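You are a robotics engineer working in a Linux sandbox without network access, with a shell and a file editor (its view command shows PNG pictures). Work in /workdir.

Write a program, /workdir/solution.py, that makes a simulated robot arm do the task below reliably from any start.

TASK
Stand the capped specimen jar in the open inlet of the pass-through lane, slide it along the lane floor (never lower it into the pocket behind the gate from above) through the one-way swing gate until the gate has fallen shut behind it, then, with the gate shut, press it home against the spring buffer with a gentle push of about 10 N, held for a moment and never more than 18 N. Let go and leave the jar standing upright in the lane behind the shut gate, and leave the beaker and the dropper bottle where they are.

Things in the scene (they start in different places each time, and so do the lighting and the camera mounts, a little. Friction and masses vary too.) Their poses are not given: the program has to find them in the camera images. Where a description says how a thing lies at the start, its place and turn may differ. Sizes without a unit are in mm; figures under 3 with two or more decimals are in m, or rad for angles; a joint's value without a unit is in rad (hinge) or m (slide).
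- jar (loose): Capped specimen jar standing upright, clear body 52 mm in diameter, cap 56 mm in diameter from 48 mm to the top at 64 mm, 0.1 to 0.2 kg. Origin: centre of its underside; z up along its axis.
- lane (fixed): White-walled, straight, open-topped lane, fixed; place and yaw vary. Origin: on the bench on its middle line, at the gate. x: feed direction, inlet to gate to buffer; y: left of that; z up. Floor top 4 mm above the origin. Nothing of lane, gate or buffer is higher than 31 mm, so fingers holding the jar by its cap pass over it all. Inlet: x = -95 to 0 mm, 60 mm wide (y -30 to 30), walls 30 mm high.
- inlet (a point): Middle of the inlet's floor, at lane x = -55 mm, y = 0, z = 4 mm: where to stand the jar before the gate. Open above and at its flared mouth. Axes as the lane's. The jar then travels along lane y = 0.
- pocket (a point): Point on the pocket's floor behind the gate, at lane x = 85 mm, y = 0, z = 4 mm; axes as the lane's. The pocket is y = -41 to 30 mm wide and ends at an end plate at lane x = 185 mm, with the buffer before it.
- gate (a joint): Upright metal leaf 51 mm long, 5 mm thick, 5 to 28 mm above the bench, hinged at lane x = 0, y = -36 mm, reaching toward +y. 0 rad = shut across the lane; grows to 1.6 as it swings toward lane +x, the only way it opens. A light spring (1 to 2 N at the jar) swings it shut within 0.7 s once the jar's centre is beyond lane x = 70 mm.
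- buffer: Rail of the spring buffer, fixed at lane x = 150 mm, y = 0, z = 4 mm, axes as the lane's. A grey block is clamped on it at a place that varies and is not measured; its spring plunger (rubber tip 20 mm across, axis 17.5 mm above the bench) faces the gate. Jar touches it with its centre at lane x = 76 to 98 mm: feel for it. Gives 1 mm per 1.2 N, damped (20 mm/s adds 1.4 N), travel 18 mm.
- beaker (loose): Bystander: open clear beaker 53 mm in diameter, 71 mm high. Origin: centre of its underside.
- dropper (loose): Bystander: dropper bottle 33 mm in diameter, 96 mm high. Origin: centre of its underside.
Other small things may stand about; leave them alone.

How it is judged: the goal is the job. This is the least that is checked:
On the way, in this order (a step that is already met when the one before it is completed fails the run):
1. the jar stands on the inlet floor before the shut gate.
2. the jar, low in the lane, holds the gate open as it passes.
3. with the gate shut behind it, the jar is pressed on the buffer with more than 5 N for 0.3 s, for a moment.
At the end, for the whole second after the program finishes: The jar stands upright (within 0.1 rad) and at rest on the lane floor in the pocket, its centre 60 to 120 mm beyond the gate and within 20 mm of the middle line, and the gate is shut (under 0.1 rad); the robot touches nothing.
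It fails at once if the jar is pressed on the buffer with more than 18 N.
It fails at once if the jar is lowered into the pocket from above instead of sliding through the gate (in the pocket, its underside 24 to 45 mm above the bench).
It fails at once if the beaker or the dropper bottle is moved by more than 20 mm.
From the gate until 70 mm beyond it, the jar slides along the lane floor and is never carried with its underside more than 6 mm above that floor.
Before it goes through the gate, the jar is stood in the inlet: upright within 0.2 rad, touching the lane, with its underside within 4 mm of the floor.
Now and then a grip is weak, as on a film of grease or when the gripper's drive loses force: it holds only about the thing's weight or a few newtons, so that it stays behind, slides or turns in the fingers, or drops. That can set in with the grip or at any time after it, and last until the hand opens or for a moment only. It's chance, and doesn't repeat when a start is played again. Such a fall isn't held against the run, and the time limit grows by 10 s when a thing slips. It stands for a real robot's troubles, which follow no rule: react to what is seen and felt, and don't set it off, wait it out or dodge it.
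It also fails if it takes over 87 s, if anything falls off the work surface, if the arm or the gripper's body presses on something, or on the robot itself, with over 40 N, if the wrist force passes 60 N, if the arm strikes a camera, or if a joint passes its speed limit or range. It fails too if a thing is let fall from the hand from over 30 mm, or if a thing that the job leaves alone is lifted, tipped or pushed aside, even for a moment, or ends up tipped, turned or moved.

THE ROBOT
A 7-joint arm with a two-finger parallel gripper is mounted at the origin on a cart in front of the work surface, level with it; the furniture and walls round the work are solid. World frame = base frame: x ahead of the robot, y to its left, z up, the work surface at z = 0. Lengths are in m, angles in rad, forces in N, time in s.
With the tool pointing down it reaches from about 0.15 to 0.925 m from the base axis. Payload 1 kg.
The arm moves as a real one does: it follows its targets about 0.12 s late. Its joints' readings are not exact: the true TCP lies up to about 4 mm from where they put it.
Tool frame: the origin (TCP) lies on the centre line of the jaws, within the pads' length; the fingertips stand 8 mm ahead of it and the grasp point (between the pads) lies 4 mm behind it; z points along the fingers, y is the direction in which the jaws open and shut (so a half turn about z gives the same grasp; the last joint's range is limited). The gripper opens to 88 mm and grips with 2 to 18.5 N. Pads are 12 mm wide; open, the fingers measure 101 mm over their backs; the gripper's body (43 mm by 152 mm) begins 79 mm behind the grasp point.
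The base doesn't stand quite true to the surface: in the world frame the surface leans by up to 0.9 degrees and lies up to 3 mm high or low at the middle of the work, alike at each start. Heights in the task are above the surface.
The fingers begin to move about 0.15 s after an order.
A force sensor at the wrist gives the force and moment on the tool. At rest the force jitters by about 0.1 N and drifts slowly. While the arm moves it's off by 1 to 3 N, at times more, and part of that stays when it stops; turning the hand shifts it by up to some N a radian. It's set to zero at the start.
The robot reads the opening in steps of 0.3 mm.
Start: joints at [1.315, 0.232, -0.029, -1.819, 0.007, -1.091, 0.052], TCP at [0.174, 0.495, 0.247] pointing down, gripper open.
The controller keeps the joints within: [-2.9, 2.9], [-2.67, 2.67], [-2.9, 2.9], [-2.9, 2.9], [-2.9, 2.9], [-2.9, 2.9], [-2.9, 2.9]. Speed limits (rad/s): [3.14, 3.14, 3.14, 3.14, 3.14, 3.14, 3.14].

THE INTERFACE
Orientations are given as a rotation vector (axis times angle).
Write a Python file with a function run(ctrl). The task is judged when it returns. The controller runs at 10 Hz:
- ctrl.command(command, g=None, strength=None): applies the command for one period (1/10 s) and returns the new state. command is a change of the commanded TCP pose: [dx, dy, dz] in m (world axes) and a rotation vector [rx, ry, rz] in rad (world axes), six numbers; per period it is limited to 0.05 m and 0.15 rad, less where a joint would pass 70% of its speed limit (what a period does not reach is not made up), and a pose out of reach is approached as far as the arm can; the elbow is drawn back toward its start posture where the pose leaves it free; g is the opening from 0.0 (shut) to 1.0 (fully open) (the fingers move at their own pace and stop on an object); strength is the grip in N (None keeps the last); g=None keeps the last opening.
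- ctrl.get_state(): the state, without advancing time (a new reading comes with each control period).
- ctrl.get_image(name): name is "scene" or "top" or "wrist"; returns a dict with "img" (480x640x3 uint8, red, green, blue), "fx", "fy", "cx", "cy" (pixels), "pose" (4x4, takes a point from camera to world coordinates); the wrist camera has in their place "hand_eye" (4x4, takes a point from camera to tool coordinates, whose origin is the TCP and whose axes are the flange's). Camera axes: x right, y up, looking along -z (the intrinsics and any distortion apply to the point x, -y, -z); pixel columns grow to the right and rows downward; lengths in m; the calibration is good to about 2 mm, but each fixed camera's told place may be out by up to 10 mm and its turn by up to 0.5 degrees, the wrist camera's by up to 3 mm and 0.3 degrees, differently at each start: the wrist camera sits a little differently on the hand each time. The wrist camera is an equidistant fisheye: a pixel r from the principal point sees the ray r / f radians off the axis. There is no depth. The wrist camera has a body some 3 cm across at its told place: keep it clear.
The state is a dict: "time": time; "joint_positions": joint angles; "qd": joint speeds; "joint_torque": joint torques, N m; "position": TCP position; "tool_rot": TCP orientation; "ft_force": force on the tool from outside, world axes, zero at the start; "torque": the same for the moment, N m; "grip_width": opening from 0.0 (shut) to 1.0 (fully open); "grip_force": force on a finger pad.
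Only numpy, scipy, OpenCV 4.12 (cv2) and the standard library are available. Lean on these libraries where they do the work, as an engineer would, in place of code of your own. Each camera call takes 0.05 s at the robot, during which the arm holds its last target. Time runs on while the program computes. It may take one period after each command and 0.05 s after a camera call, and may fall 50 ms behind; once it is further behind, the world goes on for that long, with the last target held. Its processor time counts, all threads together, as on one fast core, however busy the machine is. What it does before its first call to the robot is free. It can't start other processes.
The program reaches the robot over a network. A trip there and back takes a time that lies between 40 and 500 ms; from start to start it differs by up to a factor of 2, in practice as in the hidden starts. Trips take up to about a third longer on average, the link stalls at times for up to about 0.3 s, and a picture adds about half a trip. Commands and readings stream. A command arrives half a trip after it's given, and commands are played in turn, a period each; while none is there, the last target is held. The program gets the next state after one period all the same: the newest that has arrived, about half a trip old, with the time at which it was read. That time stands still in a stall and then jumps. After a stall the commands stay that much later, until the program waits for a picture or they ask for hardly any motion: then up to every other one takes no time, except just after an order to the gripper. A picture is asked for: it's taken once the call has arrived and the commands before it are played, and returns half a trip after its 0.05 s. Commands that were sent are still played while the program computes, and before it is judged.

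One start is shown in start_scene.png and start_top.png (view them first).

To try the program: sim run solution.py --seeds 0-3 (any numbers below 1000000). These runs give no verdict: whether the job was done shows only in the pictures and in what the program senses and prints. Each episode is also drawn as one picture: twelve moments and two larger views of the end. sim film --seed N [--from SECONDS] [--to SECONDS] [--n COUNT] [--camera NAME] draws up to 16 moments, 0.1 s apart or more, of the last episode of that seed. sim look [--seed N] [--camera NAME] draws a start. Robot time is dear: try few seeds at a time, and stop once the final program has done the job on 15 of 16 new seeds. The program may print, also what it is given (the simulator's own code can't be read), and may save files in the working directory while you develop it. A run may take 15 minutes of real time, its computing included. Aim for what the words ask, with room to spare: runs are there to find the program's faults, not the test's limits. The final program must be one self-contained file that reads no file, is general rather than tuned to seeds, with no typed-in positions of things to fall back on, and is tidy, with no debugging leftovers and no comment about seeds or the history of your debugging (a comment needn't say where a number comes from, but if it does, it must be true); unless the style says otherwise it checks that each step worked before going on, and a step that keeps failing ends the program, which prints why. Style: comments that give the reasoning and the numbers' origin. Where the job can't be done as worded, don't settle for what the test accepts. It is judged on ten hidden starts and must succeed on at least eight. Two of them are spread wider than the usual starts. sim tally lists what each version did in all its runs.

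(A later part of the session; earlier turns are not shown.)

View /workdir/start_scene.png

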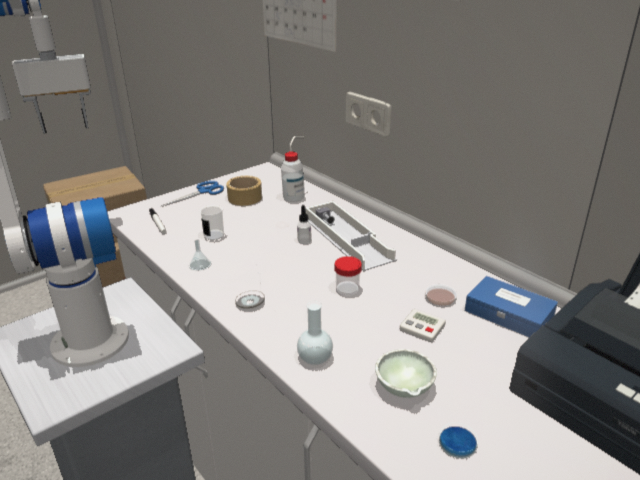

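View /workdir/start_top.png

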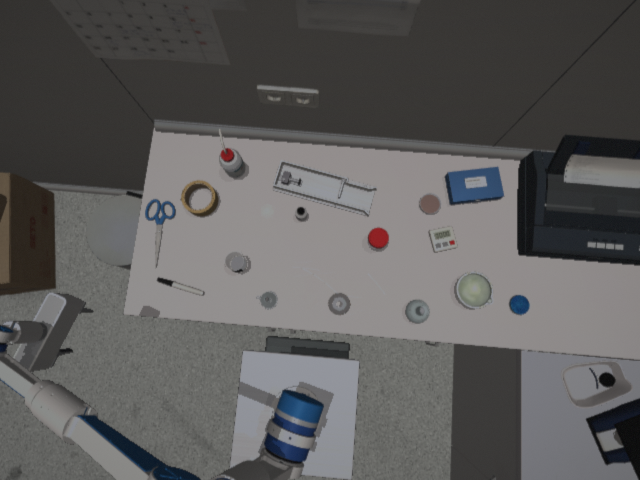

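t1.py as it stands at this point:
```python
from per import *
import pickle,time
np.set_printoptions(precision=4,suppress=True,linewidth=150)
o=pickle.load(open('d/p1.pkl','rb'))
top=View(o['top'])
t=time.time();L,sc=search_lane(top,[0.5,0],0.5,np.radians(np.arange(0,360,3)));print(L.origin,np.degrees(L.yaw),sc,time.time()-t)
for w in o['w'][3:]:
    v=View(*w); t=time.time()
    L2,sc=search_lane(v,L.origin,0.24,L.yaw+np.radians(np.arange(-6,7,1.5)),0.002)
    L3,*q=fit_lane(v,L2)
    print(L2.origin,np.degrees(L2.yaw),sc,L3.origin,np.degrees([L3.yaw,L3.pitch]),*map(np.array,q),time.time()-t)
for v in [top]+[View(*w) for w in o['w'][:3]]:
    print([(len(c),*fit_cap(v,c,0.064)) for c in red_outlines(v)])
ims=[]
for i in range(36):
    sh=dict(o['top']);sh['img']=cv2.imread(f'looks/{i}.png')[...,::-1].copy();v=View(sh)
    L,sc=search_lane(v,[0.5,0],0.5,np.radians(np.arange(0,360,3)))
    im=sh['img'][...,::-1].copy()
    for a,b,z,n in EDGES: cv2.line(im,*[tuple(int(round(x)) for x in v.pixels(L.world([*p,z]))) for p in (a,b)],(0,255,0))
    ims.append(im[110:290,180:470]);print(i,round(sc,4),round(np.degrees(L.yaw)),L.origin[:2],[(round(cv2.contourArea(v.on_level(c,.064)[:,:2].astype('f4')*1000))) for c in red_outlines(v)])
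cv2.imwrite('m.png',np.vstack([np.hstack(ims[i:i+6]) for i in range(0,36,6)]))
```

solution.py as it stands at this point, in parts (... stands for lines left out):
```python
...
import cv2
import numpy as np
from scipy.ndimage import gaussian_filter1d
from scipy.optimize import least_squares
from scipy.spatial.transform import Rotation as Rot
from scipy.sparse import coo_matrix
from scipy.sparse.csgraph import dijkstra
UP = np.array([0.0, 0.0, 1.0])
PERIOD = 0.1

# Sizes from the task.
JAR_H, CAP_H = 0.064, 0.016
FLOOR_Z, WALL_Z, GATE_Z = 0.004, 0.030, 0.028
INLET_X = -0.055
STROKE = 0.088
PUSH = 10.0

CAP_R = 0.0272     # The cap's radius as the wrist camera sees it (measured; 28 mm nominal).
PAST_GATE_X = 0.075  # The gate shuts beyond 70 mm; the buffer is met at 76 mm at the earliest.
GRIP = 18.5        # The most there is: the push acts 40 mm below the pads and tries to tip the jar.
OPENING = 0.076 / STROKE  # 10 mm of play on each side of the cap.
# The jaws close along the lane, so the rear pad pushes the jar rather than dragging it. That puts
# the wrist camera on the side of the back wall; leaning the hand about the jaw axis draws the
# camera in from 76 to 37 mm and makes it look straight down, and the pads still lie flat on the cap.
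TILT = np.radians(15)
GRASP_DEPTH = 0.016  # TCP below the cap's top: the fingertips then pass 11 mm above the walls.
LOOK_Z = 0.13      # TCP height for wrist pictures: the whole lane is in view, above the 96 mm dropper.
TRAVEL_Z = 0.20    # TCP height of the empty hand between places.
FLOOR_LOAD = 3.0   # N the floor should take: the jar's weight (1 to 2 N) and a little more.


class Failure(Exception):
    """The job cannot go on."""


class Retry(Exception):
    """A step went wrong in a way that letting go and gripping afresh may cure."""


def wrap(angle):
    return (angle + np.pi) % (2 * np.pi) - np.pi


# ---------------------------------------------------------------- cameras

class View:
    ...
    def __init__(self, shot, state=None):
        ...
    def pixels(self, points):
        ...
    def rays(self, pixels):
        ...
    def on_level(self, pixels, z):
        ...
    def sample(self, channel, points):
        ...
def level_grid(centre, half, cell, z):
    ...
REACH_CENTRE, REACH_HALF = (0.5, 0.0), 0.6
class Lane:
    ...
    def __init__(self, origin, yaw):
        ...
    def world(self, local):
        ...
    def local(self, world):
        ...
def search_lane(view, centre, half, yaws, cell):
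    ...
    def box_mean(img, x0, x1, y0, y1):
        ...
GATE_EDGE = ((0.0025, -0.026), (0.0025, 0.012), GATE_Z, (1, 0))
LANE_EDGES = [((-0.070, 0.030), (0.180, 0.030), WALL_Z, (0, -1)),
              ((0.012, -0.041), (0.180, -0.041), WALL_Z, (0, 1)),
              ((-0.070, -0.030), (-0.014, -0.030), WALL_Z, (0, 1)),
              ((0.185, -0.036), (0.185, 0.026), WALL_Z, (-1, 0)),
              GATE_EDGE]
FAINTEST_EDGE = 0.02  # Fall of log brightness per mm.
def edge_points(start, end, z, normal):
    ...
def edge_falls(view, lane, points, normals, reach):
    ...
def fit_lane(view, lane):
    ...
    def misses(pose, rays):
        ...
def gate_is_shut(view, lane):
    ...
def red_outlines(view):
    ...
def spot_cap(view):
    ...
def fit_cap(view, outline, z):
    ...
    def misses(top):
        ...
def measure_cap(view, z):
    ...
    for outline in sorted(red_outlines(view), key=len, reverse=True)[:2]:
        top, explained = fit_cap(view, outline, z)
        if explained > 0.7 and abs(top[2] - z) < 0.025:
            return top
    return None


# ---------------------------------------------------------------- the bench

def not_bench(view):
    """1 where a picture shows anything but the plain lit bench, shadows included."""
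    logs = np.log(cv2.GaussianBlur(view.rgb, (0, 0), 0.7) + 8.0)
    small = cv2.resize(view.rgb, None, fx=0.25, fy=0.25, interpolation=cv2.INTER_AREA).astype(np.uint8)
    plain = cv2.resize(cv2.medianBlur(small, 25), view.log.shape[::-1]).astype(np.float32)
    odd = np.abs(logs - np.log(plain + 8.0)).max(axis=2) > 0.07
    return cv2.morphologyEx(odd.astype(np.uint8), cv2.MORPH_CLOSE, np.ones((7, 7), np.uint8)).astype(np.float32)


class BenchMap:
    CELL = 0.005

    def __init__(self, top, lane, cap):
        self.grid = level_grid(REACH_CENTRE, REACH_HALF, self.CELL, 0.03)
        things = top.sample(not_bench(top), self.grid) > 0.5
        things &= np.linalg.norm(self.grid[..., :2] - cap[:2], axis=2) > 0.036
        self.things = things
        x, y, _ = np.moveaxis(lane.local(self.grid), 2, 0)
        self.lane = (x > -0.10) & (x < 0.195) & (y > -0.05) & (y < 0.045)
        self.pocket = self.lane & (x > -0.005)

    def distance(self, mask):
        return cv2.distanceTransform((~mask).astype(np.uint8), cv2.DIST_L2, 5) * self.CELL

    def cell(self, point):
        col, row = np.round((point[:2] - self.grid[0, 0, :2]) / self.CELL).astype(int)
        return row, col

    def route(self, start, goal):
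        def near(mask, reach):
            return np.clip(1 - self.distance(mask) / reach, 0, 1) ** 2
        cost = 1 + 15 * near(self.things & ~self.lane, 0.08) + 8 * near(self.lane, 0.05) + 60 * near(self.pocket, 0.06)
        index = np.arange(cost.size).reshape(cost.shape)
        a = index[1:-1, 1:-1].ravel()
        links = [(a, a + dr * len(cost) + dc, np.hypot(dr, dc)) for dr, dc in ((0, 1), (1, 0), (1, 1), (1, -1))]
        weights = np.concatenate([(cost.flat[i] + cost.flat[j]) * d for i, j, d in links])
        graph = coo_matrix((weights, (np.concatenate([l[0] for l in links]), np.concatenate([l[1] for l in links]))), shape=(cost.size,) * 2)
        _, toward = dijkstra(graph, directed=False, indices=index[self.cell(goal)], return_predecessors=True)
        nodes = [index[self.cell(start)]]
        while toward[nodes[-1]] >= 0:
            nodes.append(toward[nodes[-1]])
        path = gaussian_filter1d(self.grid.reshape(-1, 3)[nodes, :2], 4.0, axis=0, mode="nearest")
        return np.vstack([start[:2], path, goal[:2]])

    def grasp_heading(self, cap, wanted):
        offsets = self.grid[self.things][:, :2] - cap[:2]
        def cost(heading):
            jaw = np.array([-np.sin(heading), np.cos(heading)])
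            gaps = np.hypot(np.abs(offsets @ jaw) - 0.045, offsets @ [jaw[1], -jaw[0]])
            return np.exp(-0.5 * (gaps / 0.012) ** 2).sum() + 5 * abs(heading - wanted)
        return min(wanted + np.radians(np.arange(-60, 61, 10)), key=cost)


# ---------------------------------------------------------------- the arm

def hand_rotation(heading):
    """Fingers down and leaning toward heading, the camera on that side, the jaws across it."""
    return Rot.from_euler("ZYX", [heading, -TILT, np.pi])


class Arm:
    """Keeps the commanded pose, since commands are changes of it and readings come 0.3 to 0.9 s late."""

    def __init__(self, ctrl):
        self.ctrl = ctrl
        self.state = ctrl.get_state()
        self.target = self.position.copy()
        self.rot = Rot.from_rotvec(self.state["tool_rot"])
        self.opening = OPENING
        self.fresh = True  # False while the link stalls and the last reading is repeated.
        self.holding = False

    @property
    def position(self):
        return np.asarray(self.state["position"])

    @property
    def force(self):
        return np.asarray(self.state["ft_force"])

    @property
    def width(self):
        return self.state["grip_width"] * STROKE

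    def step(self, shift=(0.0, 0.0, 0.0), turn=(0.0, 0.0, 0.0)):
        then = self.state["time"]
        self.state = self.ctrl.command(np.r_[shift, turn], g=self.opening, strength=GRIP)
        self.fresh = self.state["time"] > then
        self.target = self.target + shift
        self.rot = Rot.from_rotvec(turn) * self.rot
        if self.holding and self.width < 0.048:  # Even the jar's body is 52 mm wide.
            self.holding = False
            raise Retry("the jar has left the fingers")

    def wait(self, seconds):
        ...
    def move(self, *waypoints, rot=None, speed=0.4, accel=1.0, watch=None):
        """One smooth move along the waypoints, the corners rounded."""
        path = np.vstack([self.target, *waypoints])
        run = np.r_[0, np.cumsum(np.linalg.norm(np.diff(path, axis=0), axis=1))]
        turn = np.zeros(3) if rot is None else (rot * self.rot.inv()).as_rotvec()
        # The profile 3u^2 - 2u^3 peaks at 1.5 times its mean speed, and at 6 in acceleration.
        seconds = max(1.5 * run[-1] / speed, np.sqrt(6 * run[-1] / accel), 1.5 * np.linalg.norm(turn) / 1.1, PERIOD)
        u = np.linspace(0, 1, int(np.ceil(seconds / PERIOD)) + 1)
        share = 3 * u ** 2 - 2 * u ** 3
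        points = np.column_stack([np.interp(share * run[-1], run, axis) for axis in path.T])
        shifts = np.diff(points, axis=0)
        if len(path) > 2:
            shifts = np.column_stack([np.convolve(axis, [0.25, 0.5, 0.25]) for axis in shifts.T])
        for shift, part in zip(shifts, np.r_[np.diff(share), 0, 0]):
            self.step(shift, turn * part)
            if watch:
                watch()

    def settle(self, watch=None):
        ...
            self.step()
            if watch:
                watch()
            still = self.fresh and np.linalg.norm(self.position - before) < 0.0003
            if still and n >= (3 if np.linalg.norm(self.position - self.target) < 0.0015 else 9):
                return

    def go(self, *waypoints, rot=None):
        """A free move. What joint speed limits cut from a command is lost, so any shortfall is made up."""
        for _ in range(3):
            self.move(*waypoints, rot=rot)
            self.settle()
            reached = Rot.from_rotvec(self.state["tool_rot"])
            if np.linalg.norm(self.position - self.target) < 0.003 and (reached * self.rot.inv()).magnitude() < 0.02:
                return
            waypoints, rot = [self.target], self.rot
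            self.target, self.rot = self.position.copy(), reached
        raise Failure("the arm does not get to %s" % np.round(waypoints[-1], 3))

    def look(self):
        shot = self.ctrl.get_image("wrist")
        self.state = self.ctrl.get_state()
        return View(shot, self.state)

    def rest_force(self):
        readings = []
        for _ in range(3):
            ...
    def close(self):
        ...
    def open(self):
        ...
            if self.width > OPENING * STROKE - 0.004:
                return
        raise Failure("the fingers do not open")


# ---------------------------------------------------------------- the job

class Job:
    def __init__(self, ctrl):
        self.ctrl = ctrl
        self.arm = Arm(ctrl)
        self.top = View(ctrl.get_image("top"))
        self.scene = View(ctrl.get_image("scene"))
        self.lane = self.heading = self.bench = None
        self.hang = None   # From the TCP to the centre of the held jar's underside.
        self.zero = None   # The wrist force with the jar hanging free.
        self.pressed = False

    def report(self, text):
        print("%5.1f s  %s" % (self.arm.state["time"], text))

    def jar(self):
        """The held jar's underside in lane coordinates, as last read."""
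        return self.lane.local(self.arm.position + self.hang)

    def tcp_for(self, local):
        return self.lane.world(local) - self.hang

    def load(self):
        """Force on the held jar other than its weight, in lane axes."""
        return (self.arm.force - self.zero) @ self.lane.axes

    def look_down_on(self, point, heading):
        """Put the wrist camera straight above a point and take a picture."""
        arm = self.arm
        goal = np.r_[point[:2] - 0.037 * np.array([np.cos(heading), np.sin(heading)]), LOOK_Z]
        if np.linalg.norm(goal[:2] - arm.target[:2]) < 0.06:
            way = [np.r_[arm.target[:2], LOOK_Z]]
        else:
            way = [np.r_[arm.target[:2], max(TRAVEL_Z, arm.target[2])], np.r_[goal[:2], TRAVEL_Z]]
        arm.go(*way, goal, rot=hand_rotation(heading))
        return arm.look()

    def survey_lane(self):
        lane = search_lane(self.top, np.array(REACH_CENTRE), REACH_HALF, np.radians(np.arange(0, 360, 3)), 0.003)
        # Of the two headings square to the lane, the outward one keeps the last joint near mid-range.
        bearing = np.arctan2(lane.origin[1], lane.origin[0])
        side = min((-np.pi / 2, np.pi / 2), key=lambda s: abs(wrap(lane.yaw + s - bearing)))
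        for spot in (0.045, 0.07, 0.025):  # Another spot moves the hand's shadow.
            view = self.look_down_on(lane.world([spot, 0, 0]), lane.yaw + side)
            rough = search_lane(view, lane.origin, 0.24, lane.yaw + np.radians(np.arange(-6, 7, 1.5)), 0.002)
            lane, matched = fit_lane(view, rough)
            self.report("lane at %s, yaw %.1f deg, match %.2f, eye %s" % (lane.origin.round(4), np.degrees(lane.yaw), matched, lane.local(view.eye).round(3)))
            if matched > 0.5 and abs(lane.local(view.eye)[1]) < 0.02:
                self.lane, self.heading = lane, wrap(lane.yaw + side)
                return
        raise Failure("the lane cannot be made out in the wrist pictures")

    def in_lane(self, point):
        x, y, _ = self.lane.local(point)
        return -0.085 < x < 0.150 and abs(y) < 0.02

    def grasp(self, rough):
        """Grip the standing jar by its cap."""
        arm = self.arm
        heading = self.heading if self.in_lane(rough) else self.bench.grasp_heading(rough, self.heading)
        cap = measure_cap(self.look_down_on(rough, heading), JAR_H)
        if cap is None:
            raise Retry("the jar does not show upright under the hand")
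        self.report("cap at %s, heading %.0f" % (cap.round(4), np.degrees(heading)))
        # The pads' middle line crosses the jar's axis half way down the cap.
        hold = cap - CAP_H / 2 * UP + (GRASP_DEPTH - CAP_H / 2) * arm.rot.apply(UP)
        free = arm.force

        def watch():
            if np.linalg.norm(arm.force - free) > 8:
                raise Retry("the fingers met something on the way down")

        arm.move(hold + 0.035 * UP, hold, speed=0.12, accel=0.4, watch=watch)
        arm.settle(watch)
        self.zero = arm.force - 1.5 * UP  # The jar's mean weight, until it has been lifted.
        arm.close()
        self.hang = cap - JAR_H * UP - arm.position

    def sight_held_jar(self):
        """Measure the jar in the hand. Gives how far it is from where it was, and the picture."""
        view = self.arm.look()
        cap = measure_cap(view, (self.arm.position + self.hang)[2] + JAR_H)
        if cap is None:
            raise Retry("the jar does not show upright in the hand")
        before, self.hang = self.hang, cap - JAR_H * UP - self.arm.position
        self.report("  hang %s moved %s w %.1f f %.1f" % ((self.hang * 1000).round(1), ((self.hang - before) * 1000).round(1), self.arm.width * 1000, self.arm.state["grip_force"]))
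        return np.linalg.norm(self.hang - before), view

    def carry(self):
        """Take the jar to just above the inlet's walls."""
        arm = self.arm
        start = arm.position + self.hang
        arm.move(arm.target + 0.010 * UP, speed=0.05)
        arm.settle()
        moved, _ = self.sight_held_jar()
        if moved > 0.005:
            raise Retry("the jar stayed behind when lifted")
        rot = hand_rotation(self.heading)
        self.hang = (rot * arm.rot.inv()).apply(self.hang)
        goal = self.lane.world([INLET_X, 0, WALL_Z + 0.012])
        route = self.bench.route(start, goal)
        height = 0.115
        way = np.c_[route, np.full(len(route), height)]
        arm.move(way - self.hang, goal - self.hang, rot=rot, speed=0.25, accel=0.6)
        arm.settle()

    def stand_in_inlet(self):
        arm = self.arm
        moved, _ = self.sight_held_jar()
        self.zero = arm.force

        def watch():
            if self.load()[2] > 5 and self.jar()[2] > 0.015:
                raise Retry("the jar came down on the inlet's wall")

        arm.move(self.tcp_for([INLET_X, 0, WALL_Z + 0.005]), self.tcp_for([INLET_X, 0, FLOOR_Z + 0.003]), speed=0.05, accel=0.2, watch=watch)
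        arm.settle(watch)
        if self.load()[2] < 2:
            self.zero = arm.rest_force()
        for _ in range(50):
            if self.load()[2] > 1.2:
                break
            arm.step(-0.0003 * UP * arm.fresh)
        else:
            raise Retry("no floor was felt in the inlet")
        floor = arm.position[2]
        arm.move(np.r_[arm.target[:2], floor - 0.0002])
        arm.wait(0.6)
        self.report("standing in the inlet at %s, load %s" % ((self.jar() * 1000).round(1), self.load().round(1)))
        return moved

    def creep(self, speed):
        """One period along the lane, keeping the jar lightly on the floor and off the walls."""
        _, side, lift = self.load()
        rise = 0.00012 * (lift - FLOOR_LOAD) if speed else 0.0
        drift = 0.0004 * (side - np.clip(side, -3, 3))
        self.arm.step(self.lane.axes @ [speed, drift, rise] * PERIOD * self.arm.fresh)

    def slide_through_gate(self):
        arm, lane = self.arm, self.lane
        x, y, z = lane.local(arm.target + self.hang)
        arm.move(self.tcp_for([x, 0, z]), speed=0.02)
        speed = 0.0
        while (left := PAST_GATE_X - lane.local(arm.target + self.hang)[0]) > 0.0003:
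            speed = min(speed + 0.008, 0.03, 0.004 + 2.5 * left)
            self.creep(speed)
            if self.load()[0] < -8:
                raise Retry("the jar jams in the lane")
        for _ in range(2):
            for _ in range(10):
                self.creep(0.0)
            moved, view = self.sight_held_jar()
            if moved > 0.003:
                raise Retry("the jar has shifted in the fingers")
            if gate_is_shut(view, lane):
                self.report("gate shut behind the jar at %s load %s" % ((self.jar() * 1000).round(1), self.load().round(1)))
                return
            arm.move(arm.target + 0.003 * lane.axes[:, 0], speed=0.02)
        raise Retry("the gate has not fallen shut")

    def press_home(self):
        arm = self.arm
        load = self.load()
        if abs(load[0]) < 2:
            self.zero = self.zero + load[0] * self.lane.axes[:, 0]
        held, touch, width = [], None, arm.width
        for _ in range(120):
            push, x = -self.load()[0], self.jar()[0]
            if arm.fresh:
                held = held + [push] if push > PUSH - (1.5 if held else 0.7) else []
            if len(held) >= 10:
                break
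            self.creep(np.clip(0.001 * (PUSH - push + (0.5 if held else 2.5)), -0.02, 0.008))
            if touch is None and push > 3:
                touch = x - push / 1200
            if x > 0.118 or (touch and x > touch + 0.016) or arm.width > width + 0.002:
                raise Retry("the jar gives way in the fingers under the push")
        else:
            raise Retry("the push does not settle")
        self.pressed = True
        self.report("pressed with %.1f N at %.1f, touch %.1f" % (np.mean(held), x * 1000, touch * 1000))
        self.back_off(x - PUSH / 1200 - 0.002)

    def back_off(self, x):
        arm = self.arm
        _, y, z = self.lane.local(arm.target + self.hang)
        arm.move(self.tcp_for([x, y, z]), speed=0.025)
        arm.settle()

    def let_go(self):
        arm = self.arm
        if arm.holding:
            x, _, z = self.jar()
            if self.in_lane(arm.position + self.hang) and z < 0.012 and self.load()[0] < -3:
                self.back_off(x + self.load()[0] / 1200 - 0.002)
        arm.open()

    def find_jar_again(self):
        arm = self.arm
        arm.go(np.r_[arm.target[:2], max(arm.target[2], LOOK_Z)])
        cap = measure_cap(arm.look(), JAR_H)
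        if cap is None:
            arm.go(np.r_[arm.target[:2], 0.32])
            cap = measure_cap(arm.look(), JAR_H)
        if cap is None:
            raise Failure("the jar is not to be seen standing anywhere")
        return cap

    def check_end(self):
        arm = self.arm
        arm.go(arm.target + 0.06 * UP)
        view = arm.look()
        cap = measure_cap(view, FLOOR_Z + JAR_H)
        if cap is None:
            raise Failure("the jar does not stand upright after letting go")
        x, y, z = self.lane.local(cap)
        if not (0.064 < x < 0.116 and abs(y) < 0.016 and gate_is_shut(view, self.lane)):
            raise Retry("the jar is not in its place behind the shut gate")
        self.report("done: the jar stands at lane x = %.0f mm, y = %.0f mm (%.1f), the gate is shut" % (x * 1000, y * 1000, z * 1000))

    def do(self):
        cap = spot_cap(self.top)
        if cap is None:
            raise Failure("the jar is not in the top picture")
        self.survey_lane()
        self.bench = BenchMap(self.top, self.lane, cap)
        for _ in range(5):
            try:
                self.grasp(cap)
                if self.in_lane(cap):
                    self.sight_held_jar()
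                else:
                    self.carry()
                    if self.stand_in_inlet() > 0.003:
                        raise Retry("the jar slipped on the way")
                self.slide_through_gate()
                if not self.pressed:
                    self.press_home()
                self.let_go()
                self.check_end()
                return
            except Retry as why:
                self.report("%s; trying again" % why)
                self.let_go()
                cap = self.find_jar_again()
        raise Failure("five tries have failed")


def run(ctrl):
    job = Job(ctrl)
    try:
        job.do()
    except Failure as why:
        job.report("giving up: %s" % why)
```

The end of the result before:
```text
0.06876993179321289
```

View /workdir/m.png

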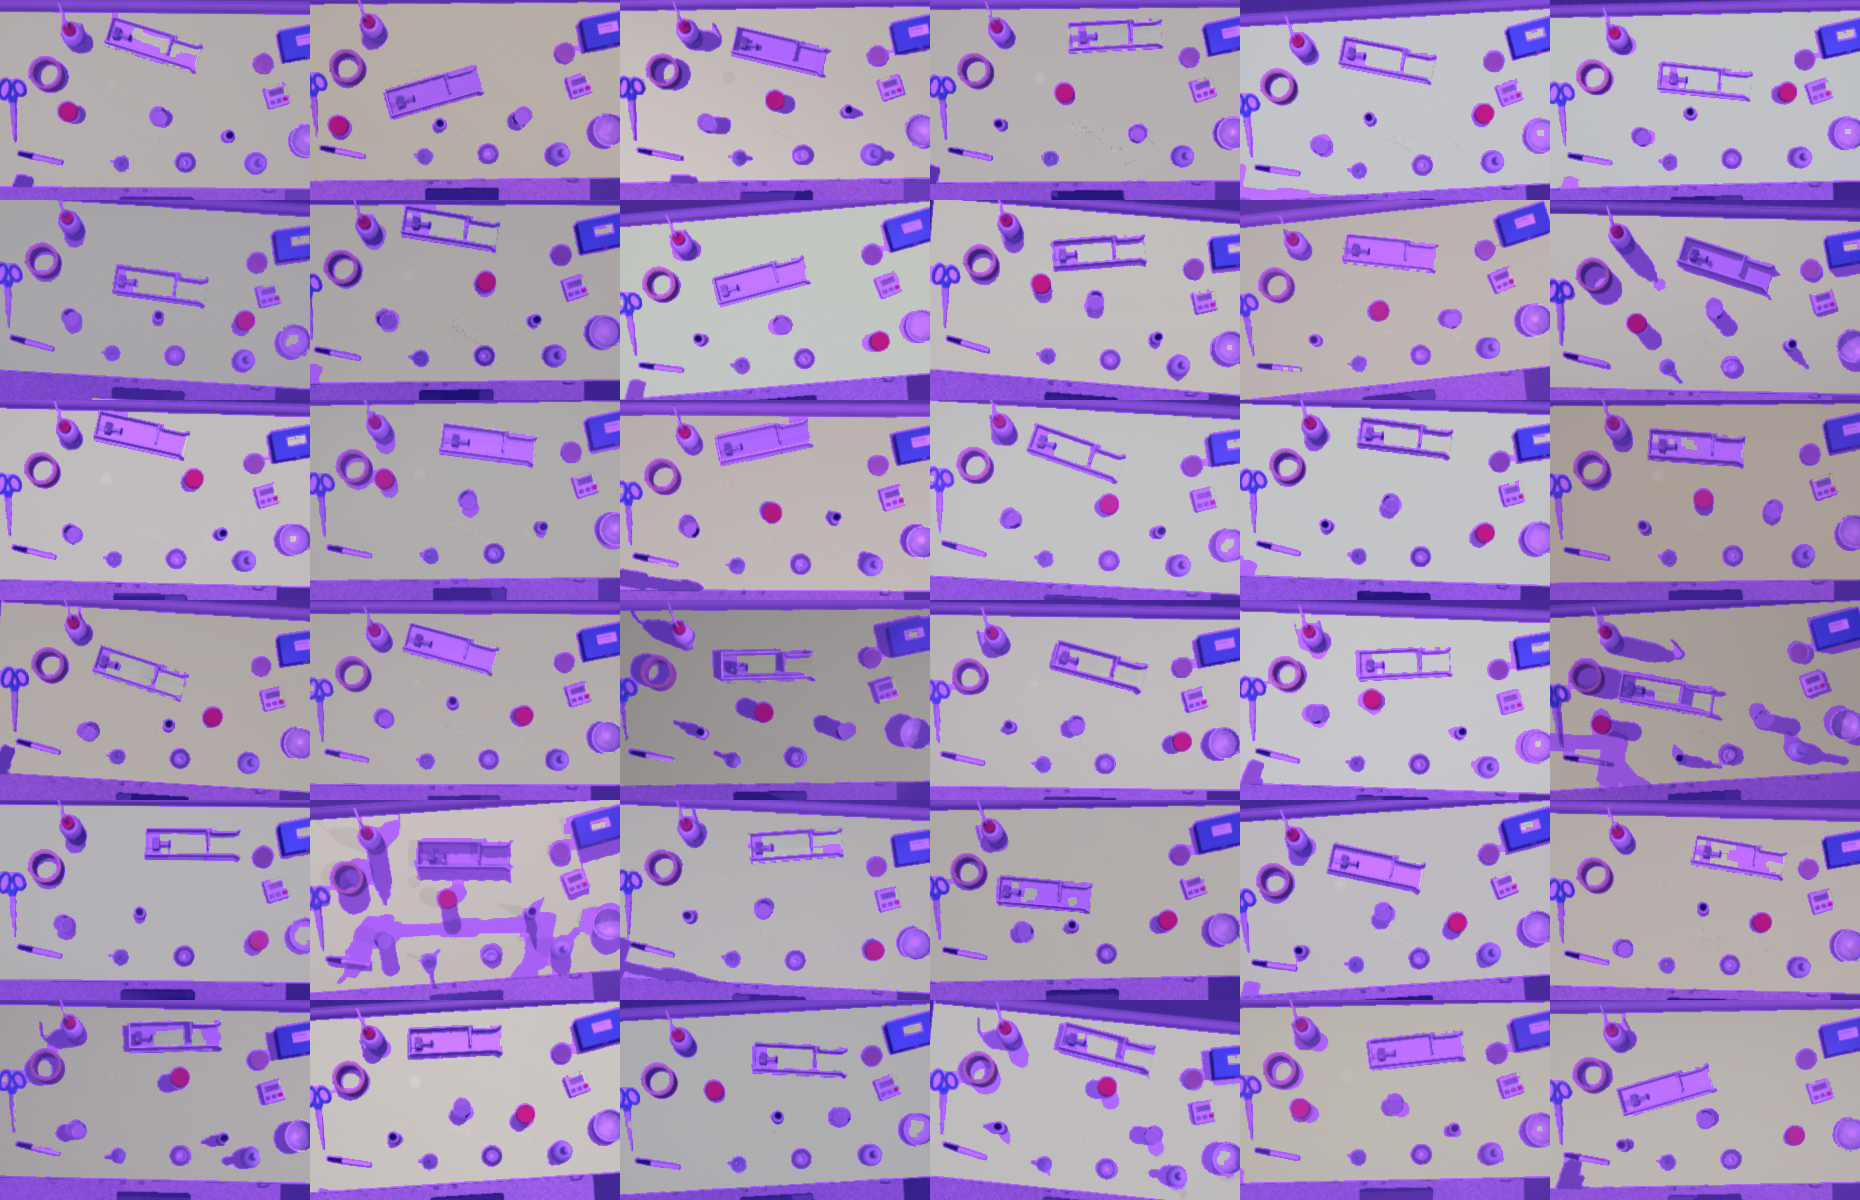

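```bash
cd /workdir; python3 - <<'E'
s=open('solution.py').read()
a=s.index("# ---------------------------------------------------------------- the bench"); b=s.index("# ---------------------------------------------------------------- the arm")
s=s[:a]+'''# ---------------------------------------------------------------- the bench

def not_bare(top, grid):
    """Grid cells where the top camera sees anything but lit, bare bench. Shadows count as things."""
    logs = np.log(top.sample(top.rgb, grid) + 8.0)
    x, y = np.moveaxis(grid[..., :2] - REACH_CENTRE, 2, 0)
    terms = np.dstack([np.ones_like(x), x, y, x * x, x * y, y * y])
    # The bench fills most of the middle; its shading is fitted as a smooth surface.
    middle = (np.abs(x) < 0.25) & (np.abs(y) < 0.45)
    plain = np.median(logs[middle], axis=0)
    for limit in (0.10, 0.05, 0.03):
        bare = middle & (np.abs(logs - plain).max(axis=2) < limit)
        plain = terms @ np.linalg.lstsq(terms[bare][::7], logs[bare][::7], rcond=None)[0]
    odd = (np.abs(cv2.blur(logs - plain, (2, 2))).max(axis=2) > 0.06).astype(np.uint8)
    _, labels, stats, _ = cv2.connectedComponentsWithStats(cv2.morphologyEx(odd, cv2.MORPH_CLOSE, np.ones((5, 5))))
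    return (labels > 0) & (stats[labels, cv2.CC_STAT_AREA] > 40)  # Smaller specks are scratches.


class BenchMap:
    """What stands where, for choosing the grasp and the way to the inlet."""
    CELL = 0.003

    def __init__(self, top, lane, cap):
        self.grid = level_grid(REACH_CENTRE, REACH_HALF, self.CELL, WALL_Z)
        x, y, _ = np.moveaxis(lane.local(self.grid), 2, 0)
        footprint = (x > -0.095) & (x < 0.190) & (y > -0.045) & (y < 0.042)
        self.to_walls = self.distance(footprint & ((np.abs(y) > 0.03) | (x > 0)))
        self.to_pocket = self.distance(footprint & (x > 0))
        self.to_lane = self.distance(footprint)
        # The lane and the jar are no obstacles, nor is the fringe of shadow round them.
        from_jar = np.linalg.norm(self.grid[..., :2] - cap[:2], axis=2)
        self.things = not_bare(top, self.grid) & (self.to_lane > 0.014) & (from_jar > 0.05)
        self.to_things = self.distance(self.things)

    def distance(self, mask):
        return cv2.distanceTransform((~mask).astype(np.uint8), cv2.DIST_L2, 5) * self.CELL

    def cells(self, points):
        cols, rows = np.round((points[..., :2] - self.grid[0, 0, :2]) / self.CELL).astype(int).T
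        return rows, cols

    def grasp_heading(self, cap, wanted):
        """A heading near the wanted one with little under the fingers and the ends of the gripper's body."""
        offsets = self.grid[self.things][:, :2] - cap[:2]

        def cost(heading):
            across, along = offsets @ [np.cos(heading), np.sin(heading)], offsets @ [-np.sin(heading), np.cos(heading)]
            gaps = np.hypot(np.maximum(np.abs(along) - 0.07, 0), across)
            return np.exp(-0.5 * (gaps / 0.015) ** 2).sum() + 15 * abs(heading - wanted)

        return min(wanted + np.radians(np.arange(-60, 61, 10)), key=cost)

    def route(self, start, goal):
        """Path for the jar's underside. A grip may fail at any time, so the jar is kept low and over
        bare bench, where it would land upright, and away from the pocket, which it must not fall into."""
        def near(distance, reach):
            return np.clip(1 - distance / reach, 0, 1) ** 2

        cost = (1 + 25 * near(self.to_things, 0.09) + 12 * near(self.to_walls, 0.04)
                + 60 * near(self.to_pocket, 0.055))[::2, ::2]
        index = np.arange(cost.size).reshape(cost.shape)
        steps = np.array([(0, 1), (1, 0), (1, 1), (1, -1)])
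        tail, head = np.broadcast_arrays(index[:-1, 1:-1, None], index[:-1, 1:-1, None] + steps @ [len(cost), 1])
        weights = (cost.ravel()[tail] + cost.ravel()[head]) * np.hypot(*steps.T)
        graph = coo_matrix((weights.ravel(), (tail.ravel(), head.ravel())), shape=(cost.size, cost.size))
        first, last = (index[row // 2, col // 2] for row, col in (self.cells(start), self.cells(goal)))
        _, toward_goal = dijkstra(graph, directed=False, indices=last, return_predecessors=True)
        nodes = [first]
        while nodes[-1] != last:
            nodes.append(toward_goal[nodes[-1]])
        xy = gaussian_filter1d(self.grid[::2, ::2, :2].reshape(-1, 2)[nodes], 2.5, axis=0, mode="nearest")
        xy = np.vstack([start[:2], xy, goal[:2]])

        # Jar and fingers reach 42 mm from the axis; 13 mm more allow for the map's and the arm's errors.
        needed = np.select([self.to_things[self.cells(xy)] < 0.055, self.to_lane[self.cells(xy)] < 0.045],
                           [OVER_THINGS, OVER_LANE], OVER_BENCH)
        along = np.r_[0, np.cumsum(np.linalg.norm(np.diff(xy, axis=0), axis=1))]
        apart = np.maximum(np.abs(along[:, None] - along) - 0.008, 0)
        heights = (needed - 1.5 * apart).max(axis=1)  # Ramps up to each high stretch and down from it.
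        return np.c_[xy, heights + np.interp(along, along[[0, -1]], [start[2], goal[2]])]


'''+s[b:]
a=s.index("    def go(self"); b=s.index("    def look(self)")
s=s[:a]+'''    def go(self, *waypoints, rot=None):
        """A free move. What joint speed limits cut from a command is lost, so any shortfall is made up."""
        for _ in range(3):
            self.move(*waypoints, rot=rot)
            for _ in range(2):  # The second wait tells a shortfall from a stalled link.
                self.settle()
                reached = Rot.from_rotvec(self.state["tool_rot"])
                turn_left = (reached * self.rot.inv()).magnitude()
                if np.linalg.norm(self.position - self.target) < 0.003 and turn_left < 0.02:
                    return
            waypoints, rot = [self.target], self.rot
            self.target, self.rot = self.position.copy(), reached
        raise Failure("the arm does not get to %s" % np.round(waypoints[-1], 3))

'''+s[b:]
s=s.replace('''    def step(self, shift''','''    @property
    def grip_is_weak(self):
        return self.state["grip_force"] < 0.6 * GRIP

    def step(self, shift''')
s=s.replace('''            raise Retry("the jar has left the fingers")''','''            raise Lost("the jar has left the fingers")''')
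s=s.replace('''def wrap(angle)''','''class Lost(Retry):
    """As Retry, but the jar has to be searched for first."""


def wrap(angle)''')
s=s.replace('''FLOOR_LOAD = 3.0 ''','''SEARCH_Z = 0.32    # TCP height for a wide look after a lost jar.
# Heights of the carried jar's underside: over bare bench, the 31 mm lane, and the 96 mm dropper.
OVER_BENCH, OVER_LANE, OVER_THINGS = 0.018, 0.043, 0.115
FLOOR_LOAD = 3.0 ''')
s=s.replace("PUSH = 10.0\n","PUSH = 10.0\nSPRING = 1200.0\n")
a=s.index("class Job:")
s=s[:a]+'''class Job:
    def __init__(self, ctrl):
        self.arm = Arm(ctrl)
        self.top = View(ctrl.get_image("top"))
        self.lane = self.bench = None
        self.heading = None   # The hand's heading that puts the jaws along the lane.
        self.cap = None       # Where the cap last stood, roughly; None when the jar is lost.
        self.hang = None      # From the TCP to the centre of the held jar's underside.
        self.zero = None      # The wrist force with the jar hanging free.
        self.fed = False      # The jar has been started on its way through the gate.
        self.pressed = False

    def report(self, text):
        print("%5.1f s  %s" % (self.arm.state["time"], text))

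    def jar(self):
        """The held jar's underside in lane coordinates, as last read."""
        return self.lane.local(self.arm.position + self.hang)

    def aim(self):
        """The same as commanded."""
        return self.lane.local(self.arm.target + self.hang)

    def move_jar(self, local, speed):
        self.arm.move(self.lane.world(local) - self.hang, speed=speed, accel=0.3)

    def load(self):
        """Force on the held jar other than its weight, in lane axes."""
        return (self.arm.force - self.zero) @ self.lane.axes

    def in_lane(self, point):
        x, y, _ = self.lane.local(point)
        return -0.085 < x < 0.150 and abs(y) < 0.02

    def look_down_on(self, point, heading, height=LOOK_Z):
        """Put the wrist camera straight above a point and take a picture."""
        arm = self.arm
        goal = np.r_[point[:2] - CAMERA_LEAD * np.array([np.cos(heading), np.sin(heading)]), height]
        if np.linalg.norm(goal[:2] - arm.target[:2]) < 0.06:
            way = [np.r_[arm.target[:2], height]]
        else:
            way = [np.r_[arm.target[:2], max(TRAVEL_Z, arm.target[2])], np.r_[goal[:2], max(TRAVEL_Z, height)]]
        arm.go(*way, goal, rot=hand_rotation(heading))
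        return arm.look()

    def survey(self):
        """Measure the lane, spot the jar and map the bench."""
        first = search_lane(self.top, np.array(REACH_CENTRE), REACH_HALF, np.radians(np.arange(0, 360, 3)), 0.003)
        # Of the two headings square to the lane, the outward one keeps the last joint near mid-range.
        bearing = np.arctan2(first.origin[1], first.origin[0])
        side = min((-np.pi / 2, np.pi / 2), key=lambda s: abs(wrap(first.yaw + s - bearing)))
        lane = first
        for spot in (0.045, 0.070, 0.025):  # Each further spot moves the hand's shadow.
            view = self.look_down_on(lane.world([spot, 0, 0]), lane.yaw + side)
            rough = search_lane(view, first.origin, 0.24, first.yaw + np.radians(np.arange(-6, 7, 1.5)), 0.002)
            fitted, matched = fit_lane(view, rough)
            if matched > 0.5:
                lane = fitted
                if abs(lane.local(view.eye)[1]) < 0.024:  # Both inner wall faces were in view.
                    break
        else:
            raise Failure("the lane cannot be made out in the wrist pictures")
        self.lane, self.heading = lane, wrap(lane.yaw + side)
        # The top camera may be 20 mm out on the bench; the lane, seen by both, tells by how much.
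        self.top.eye = self.top.eye + np.r_[(lane.origin - first.origin)[:2], 0.0]
        self.cap = spot_cap(self.top)
        if self.cap is None:
            raise Failure("the jar is not in the top picture")
        self.bench = BenchMap(self.top, lane, self.cap)
        self.report("lane at (%.3f, %.3f), yaw %.1f deg; jar at (%.3f, %.3f)"
                    % (*lane.origin[:2], np.degrees(lane.yaw), *self.cap[:2]))

    def search_for_jar(self):
        """Look from high up, over the place where the jar was lost and then over the inlet."""
        for point in (self.arm.position, self.lane.world([INLET_X, 0, 0])):
            self.cap = measure_cap(self.look_down_on(point, self.heading, SEARCH_Z), JAR_H)
            if self.cap is not None:
                return
        raise Failure("the jar is not to be seen standing upright; it may have fallen over")

    def grasp(self):
        """Grip the standing jar by its cap."""
        arm = self.arm
        heading = self.heading if self.in_lane(self.cap) else self.bench.grasp_heading(self.cap, self.heading)
        cap = measure_cap(self.look_down_on(self.cap, heading), JAR_H)
        if cap is None or np.linalg.norm(cap - self.cap) > 0.05:
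            raise Lost("the jar does not show upright under the hand")
        self.cap = cap
        if self.in_lane(cap) and self.lane.local(cap)[0] > 0 and not self.fed:
            raise Failure("the jar stands behind the gate without having gone through it")
        # The pads' middle line crosses the jar's axis half way down the cap.
        hold = cap - CAP_H / 2 * UP + (GRASP_DEPTH - CAP_H / 2) * arm.rot.apply(UP)
        free = arm.force

        def watch():
            if np.linalg.norm(arm.force - free) > 8:
                raise Retry("the fingers met something on the way down")

        arm.move(hold + 0.035 * UP, hold, speed=0.12, accel=0.4, watch=watch)
        arm.settle(watch)
        self.zero = arm.force - 1.5 * UP  # With the jar's mean weight, until it has hung in the hand.
        self.hang = cap - JAR_H * UP - arm.position
        arm.close()

    def sight_held_jar(self):
        """Measure the jar in the hand. Gives its shift since last time (infinite if unclear) and the picture."""
        view = self.arm.look()
        cap = measure_cap(view, (self.arm.position + self.hang)[2] + JAR_H)
        if cap is None:
            return np.full(3, np.inf), view
        before, self.hang = self.hang, cap - JAR_H * UP - self.arm.position
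        return self.hang - before, view

    def carry_to_inlet(self):
        """Try the grip with a 10 mm lift, then take the jar to just above the inlet's walls."""
        arm = self.arm
        start = arm.position + self.hang
        arm.move(arm.target + 0.010 * UP, speed=0.05)
        arm.settle()
        shift, _ = self.sight_held_jar()
        if abs(shift[2]) > 0.004 or arm.grip_is_weak:
            lifted = np.clip((arm.position + self.hang - start)[2], 0, 0.010)
            arm.move(arm.target - lifted * UP, speed=0.05)
            arm.settle()
            raise Retry("the grip does not hold the jar")
        rot = hand_rotation(self.heading)
        self.hang = (rot * arm.rot.inv()).apply(self.hang)
        route = self.bench.route(start, self.lane.world([INLET_X, 0, 0]))
        arm.move(route - self.hang, self.lane.world([INLET_X, 0, OVER_LANE]) - self.hang,
                 rot=rot, speed=0.22, accel=0.6)
        arm.settle()

    def stand_in_inlet(self):
        """Lower the jar between the walls until the floor is felt."""
        arm = self.arm
        shift, _ = self.sight_held_jar()
        self.zero = arm.force
        # There are 4 mm of play on each side. Dip only 4 mm in at first: on a wall that gives under 25 N.
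        for y in (0.0, 0.003, -0.003):
            self.move_jar([INLET_X, y, self.aim()[2]], 0.05)
            self.move_jar([INLET_X, y, WALL_Z - 0.004], 0.05)
            arm.settle()
            if self.load()[2] < 3:
                break
            self.move_jar([INLET_X, y, WALL_Z + 0.005], 0.05)
        else:
            raise Failure("the jar keeps coming down on the inlet's walls")
        self.move_jar([INLET_X, y, FLOOR_Z + 0.002], 0.05)
        arm.settle()
        if self.load()[2] < 1:
            self.zero = arm.rest_force()
        while self.load()[2] < 1:
            while self.load()[2] < 1.2:
                if self.aim()[2] < FLOOR_Z - 0.012:
                    raise Retry("no floor was felt in the inlet")
                arm.step(-0.003 * PERIOD * arm.fresh * UP)
            # The commands ran on some 2 mm while the news came: take that back.
            arm.move(np.r_[arm.target[:2], arm.position[2] - 0.0002])
            arm.wait(0.7)
        if np.linalg.norm(shift) > 0.002:
            raise Retry("the jar slipped in the fingers on the way")
        self.report("the jar stands in the inlet")

    def creep(self, speed):
        """One period along the lane, keeping the jar lightly on the floor and yielding to the walls."""
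        _, side, lift = self.load()
        # The arm gives 3 to 6 N per mm here and the loop is 0.6 s late: higher gains would swing.
        rise = 0.00012 * (lift - FLOOR_LOAD)
        drift = 0.0004 * (side - np.clip(side, -3, 3))  # The gate alone pushes sideways with up to 2 N.
        self.arm.step(self.lane.axes @ [speed, drift, rise] * PERIOD * self.arm.fresh)

    def slide_through_gate(self):
        arm = self.arm
        self.fed = True
        self.move_jar(self.aim() * [1, 0, 1], 0.02)
        speed, width = 0.0, arm.width
        while (left := PAST_GATE_X - self.aim()[0]) > 0.0003:
            speed = min(speed + 0.008, 0.03, 0.004 + 2.5 * left)
            self.creep(speed)
            if self.load()[0] < -8 or arm.width > width + 0.002:  # A tipping jar prises the pads apart.
                self.back_off(self.jar()[0] - 0.003)
                raise Retry("the jar jams or tips in the lane")
        for _ in range(2):
            arm.wait(1.0)
            shift, view = self.sight_held_jar()
            if np.linalg.norm(shift) > 0.003 or arm.grip_is_weak:
                raise Retry("the grip is not firm enough for the push")
            if gate_is_shut(view, self.lane):
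                self.report("the gate has fallen shut behind the jar")
                return
            self.move_jar(self.aim() + [0.003, 0, 0], 0.02)
        raise Retry("the gate has not fallen shut")

    def press_home(self):
        """Feel for the buffer, hold the push for a second and draw back until the spring is slack."""
        arm = self.arm
        if abs(self.load()[0]) < 2:  # Sensor drift and floor friction, not the buffer.
            self.zero = self.zero + self.load()[0] * self.lane.axes[:, 0]
        held, touch, width = [], None, arm.width
        trouble = "the push does not settle"
        for _ in range(120):
            push, x = -self.load()[0], self.jar()[0]
            if touch is None and push > 3:
                touch = x - push / SPRING
            if arm.fresh:
                held = held + [push] if push > PUSH - (1.5 if held else 0.5) else []
            if len(held) >= 10:
                self.pressed = True
                break
            # 10 N take 8.3 mm of spring, and the buffer is met by 98 mm: much further, and the jar is tipping.
            if x > 0.118 or (touch and x > touch + 0.014) or arm.width > width + 0.002:
                trouble = "the jar gives way in the fingers under the push"
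                break
            # At most 8 mm/s: even with news 1 s late and a rigid arm the force would stay near 14 N.
            # Aiming a little high gets there sooner and makes up for creep in the pads.
            self.creep(np.clip(0.001 * (PUSH + (0.5 if held else 2.5) - push), -0.02, 0.008))
        self.back_off(touch - 0.002 if touch else PAST_GATE_X)
        if not self.pressed:
            raise Retry(trouble)
        self.report("pressed home with %.1f N, the buffer met at %.0f mm" % (np.mean(held), touch * 1000))

    def back_off(self, x):
        self.move_jar([x, *self.aim()[1:]], 0.025)
        self.arm.settle()

    def let_go(self):
        if self.arm.holding:
            self.cap = self.arm.position + self.hang + JAR_H * UP
        self.arm.open()

    def check_end(self):
        self.arm.go(self.arm.target + 0.06 * UP)
        view = self.arm.look()
        cap = measure_cap(view, FLOOR_Z + JAR_H)
        if cap is None:
            raise Lost("the jar does not show upright after letting go")
        x, y, _ = self.lane.local(cap)
        if not (0.064 < x < 0.116 and abs(y) < 0.016 and gate_is_shut(view, self.lane)):
            self.cap = cap
            raise Retry("the jar is not in its place behind the shut gate")
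        self.report("done: the jar stands at lane x = %.0f mm, y = %.0f mm, and the gate is shut"
                    % (x * 1000, y * 1000))

    def attempt(self):
        """Take the job up from wherever the jar stands."""
        if self.cap is None:
            self.search_for_jar()
        self.grasp()
        if self.in_lane(self.cap):
            self.arm.wait(0.3)
            self.sight_held_jar()
        else:
            self.carry_to_inlet()
            self.stand_in_inlet()
        self.slide_through_gate()
        if not self.pressed:
            self.press_home()
        self.let_go()
        self.check_end()

    def do(self):
        self.survey()
        for _ in range(5):
            try:
                self.attempt()
                return
            except Retry as why:  # Only raised with the jar set down or already out of the hand.
                self.report("%s; gripping afresh" % why)
                self.let_go()
                if isinstance(why, Lost):
                    self.cap = None
        raise Failure("five tries have failed")


def run(ctrl):
    job = Job(ctrl)
    try:
        job.do()
    except Failure as why:
        job.report("giving up: %s" % why)
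'''
s=s.replace("TILT = np.radians(15)\n","TILT = np.radians(15)\nCAMERA_LEAD = 0.037\n")
s=s.replace("        run = np.r_[0","        along = np.r_[0").replace("run[-1]","along[-1]").replace("along[-1], run, axis","along[-1], along, axis")
open('solution.py','w').write(s)
E
cat > t5.py <<'E'
from solution import *
import pickle,time,glob
o=pickle.load(open('d/p1.pkl','rb'));ims=[]
for i in range(36):
    sh=dict(o['top']);sh['img']=cv2.imread(f'looks/{i}.png')[...,::-1].copy();v=View(sh)
    L=search_lane(v,np.array(REACH_CENTRE),REACH_HALF,np.radians(np.arange(60,120,3)),.003);cap=spot_cap(v)
    B=BenchMap(v,L,cap);t=time.time();r=B.route(cap*[1,1,0],L.world([INLET_X,0,0]));t=time.time()-t
    h=B.grasp_heading(cap,L.yaw-np.pi/2)
    im=sh['img'][...,::-1].copy()
    for p in r: cv2.circle(im,tuple(int(x) for x in v.pixels(p*[1,1,0]+[0,0,.03])),1,(0,255,0) if p[2]<.025 else (0,255,255) if p[2]<.05 else (0,0,255),-1)
    j=np.array([-np.sin(h),np.cos(h),0])*.076
    cv2.line(im,*[tuple(int(x) for x in v.pixels(cap+k*j)) for k in (1,-1)],(255,0,0))
    ims.append(im[120:330,160:480])
print(t)
cv2.imwrite('m.png',np.vstack([np.hstack(ims[i:i+6]) for i in range(0,36,6)]))
for f in sorted(glob.glob('d/run_*'))[1:]:
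    log,img=pickle.load(open(f,'rb'));W=[View(i,s) for n,i,s in img if n=='wrist']
    L=search_lane(View(img[0][1]),np.array(REACH_CENTRE),REACH_HALF,np.radians(np.arange(60,120,3)),.003)
    L,m=fit_lane(W[0],search_lane(W[0],L.origin,0.24,L.yaw+np.radians(np.arange(-6,7,1.5)),0.002))
    g=lambda v,L:round(float(np.median(edge_falls(v,L,*edge_points(*GATE_EDGE),0.004)[1],axis=0).max()),3)
    print(f,round(m,2),[g(v,L) for v in W[-2:]],'no gate:',[g(v,Lane(L.world([d,0,0]),L.yaw)) for v in W[-2:] for d in (-.025,-.04)])
E
python3 t5.py
```

View /workdir/m.png

```text
0.016072988510131836
d/run_17992249160.pkl 1.0 [0.474, 0.391] no gate: [0.002, 0.003, 0.003, 0.003]
d/run_17992249175.pkl 1.0 [0.3, 0.294] no gate: [0.001, 0.001, 0.002, 0.001]
d/run_17992249240.pkl 0.78 [0.386, 0.22] no gate: [0.047, 0.001, 0.069, 0.003]
d/run_17992249426.pkl 1.0 [0.491, 0.486] no gate: [0.001, 0.001, 0.001, 0.001]
d/run_17992250885.pkl 1.0 [0.691, 0.652] no gate: [0.003, 0.002, 0.0, 0.001]
d/run_17992250897.pkl 0.98 [0.462, 0.403] no gate: [0.002, 0.004, 0.003, 0.002]
d/run_17992250938.pkl 0.98 [0.542, 0.529] no gate: [0.001, 0.002, 0.002, 0.002]
d/run_17992250964.pkl 1.0 [0.434, 0.399] no gate: [0.003, 0.002, 0.003, 0.002]
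d/run_17992251622.pkl 1.0 [0.579, 0.575] no gate: [0.002, 0.002, 0.002, 0.002]
d/run_17992251680.pkl 1.0 [0.627, 0.567] no gate: [0.001, 0.001, 0.001, 0.001]
```

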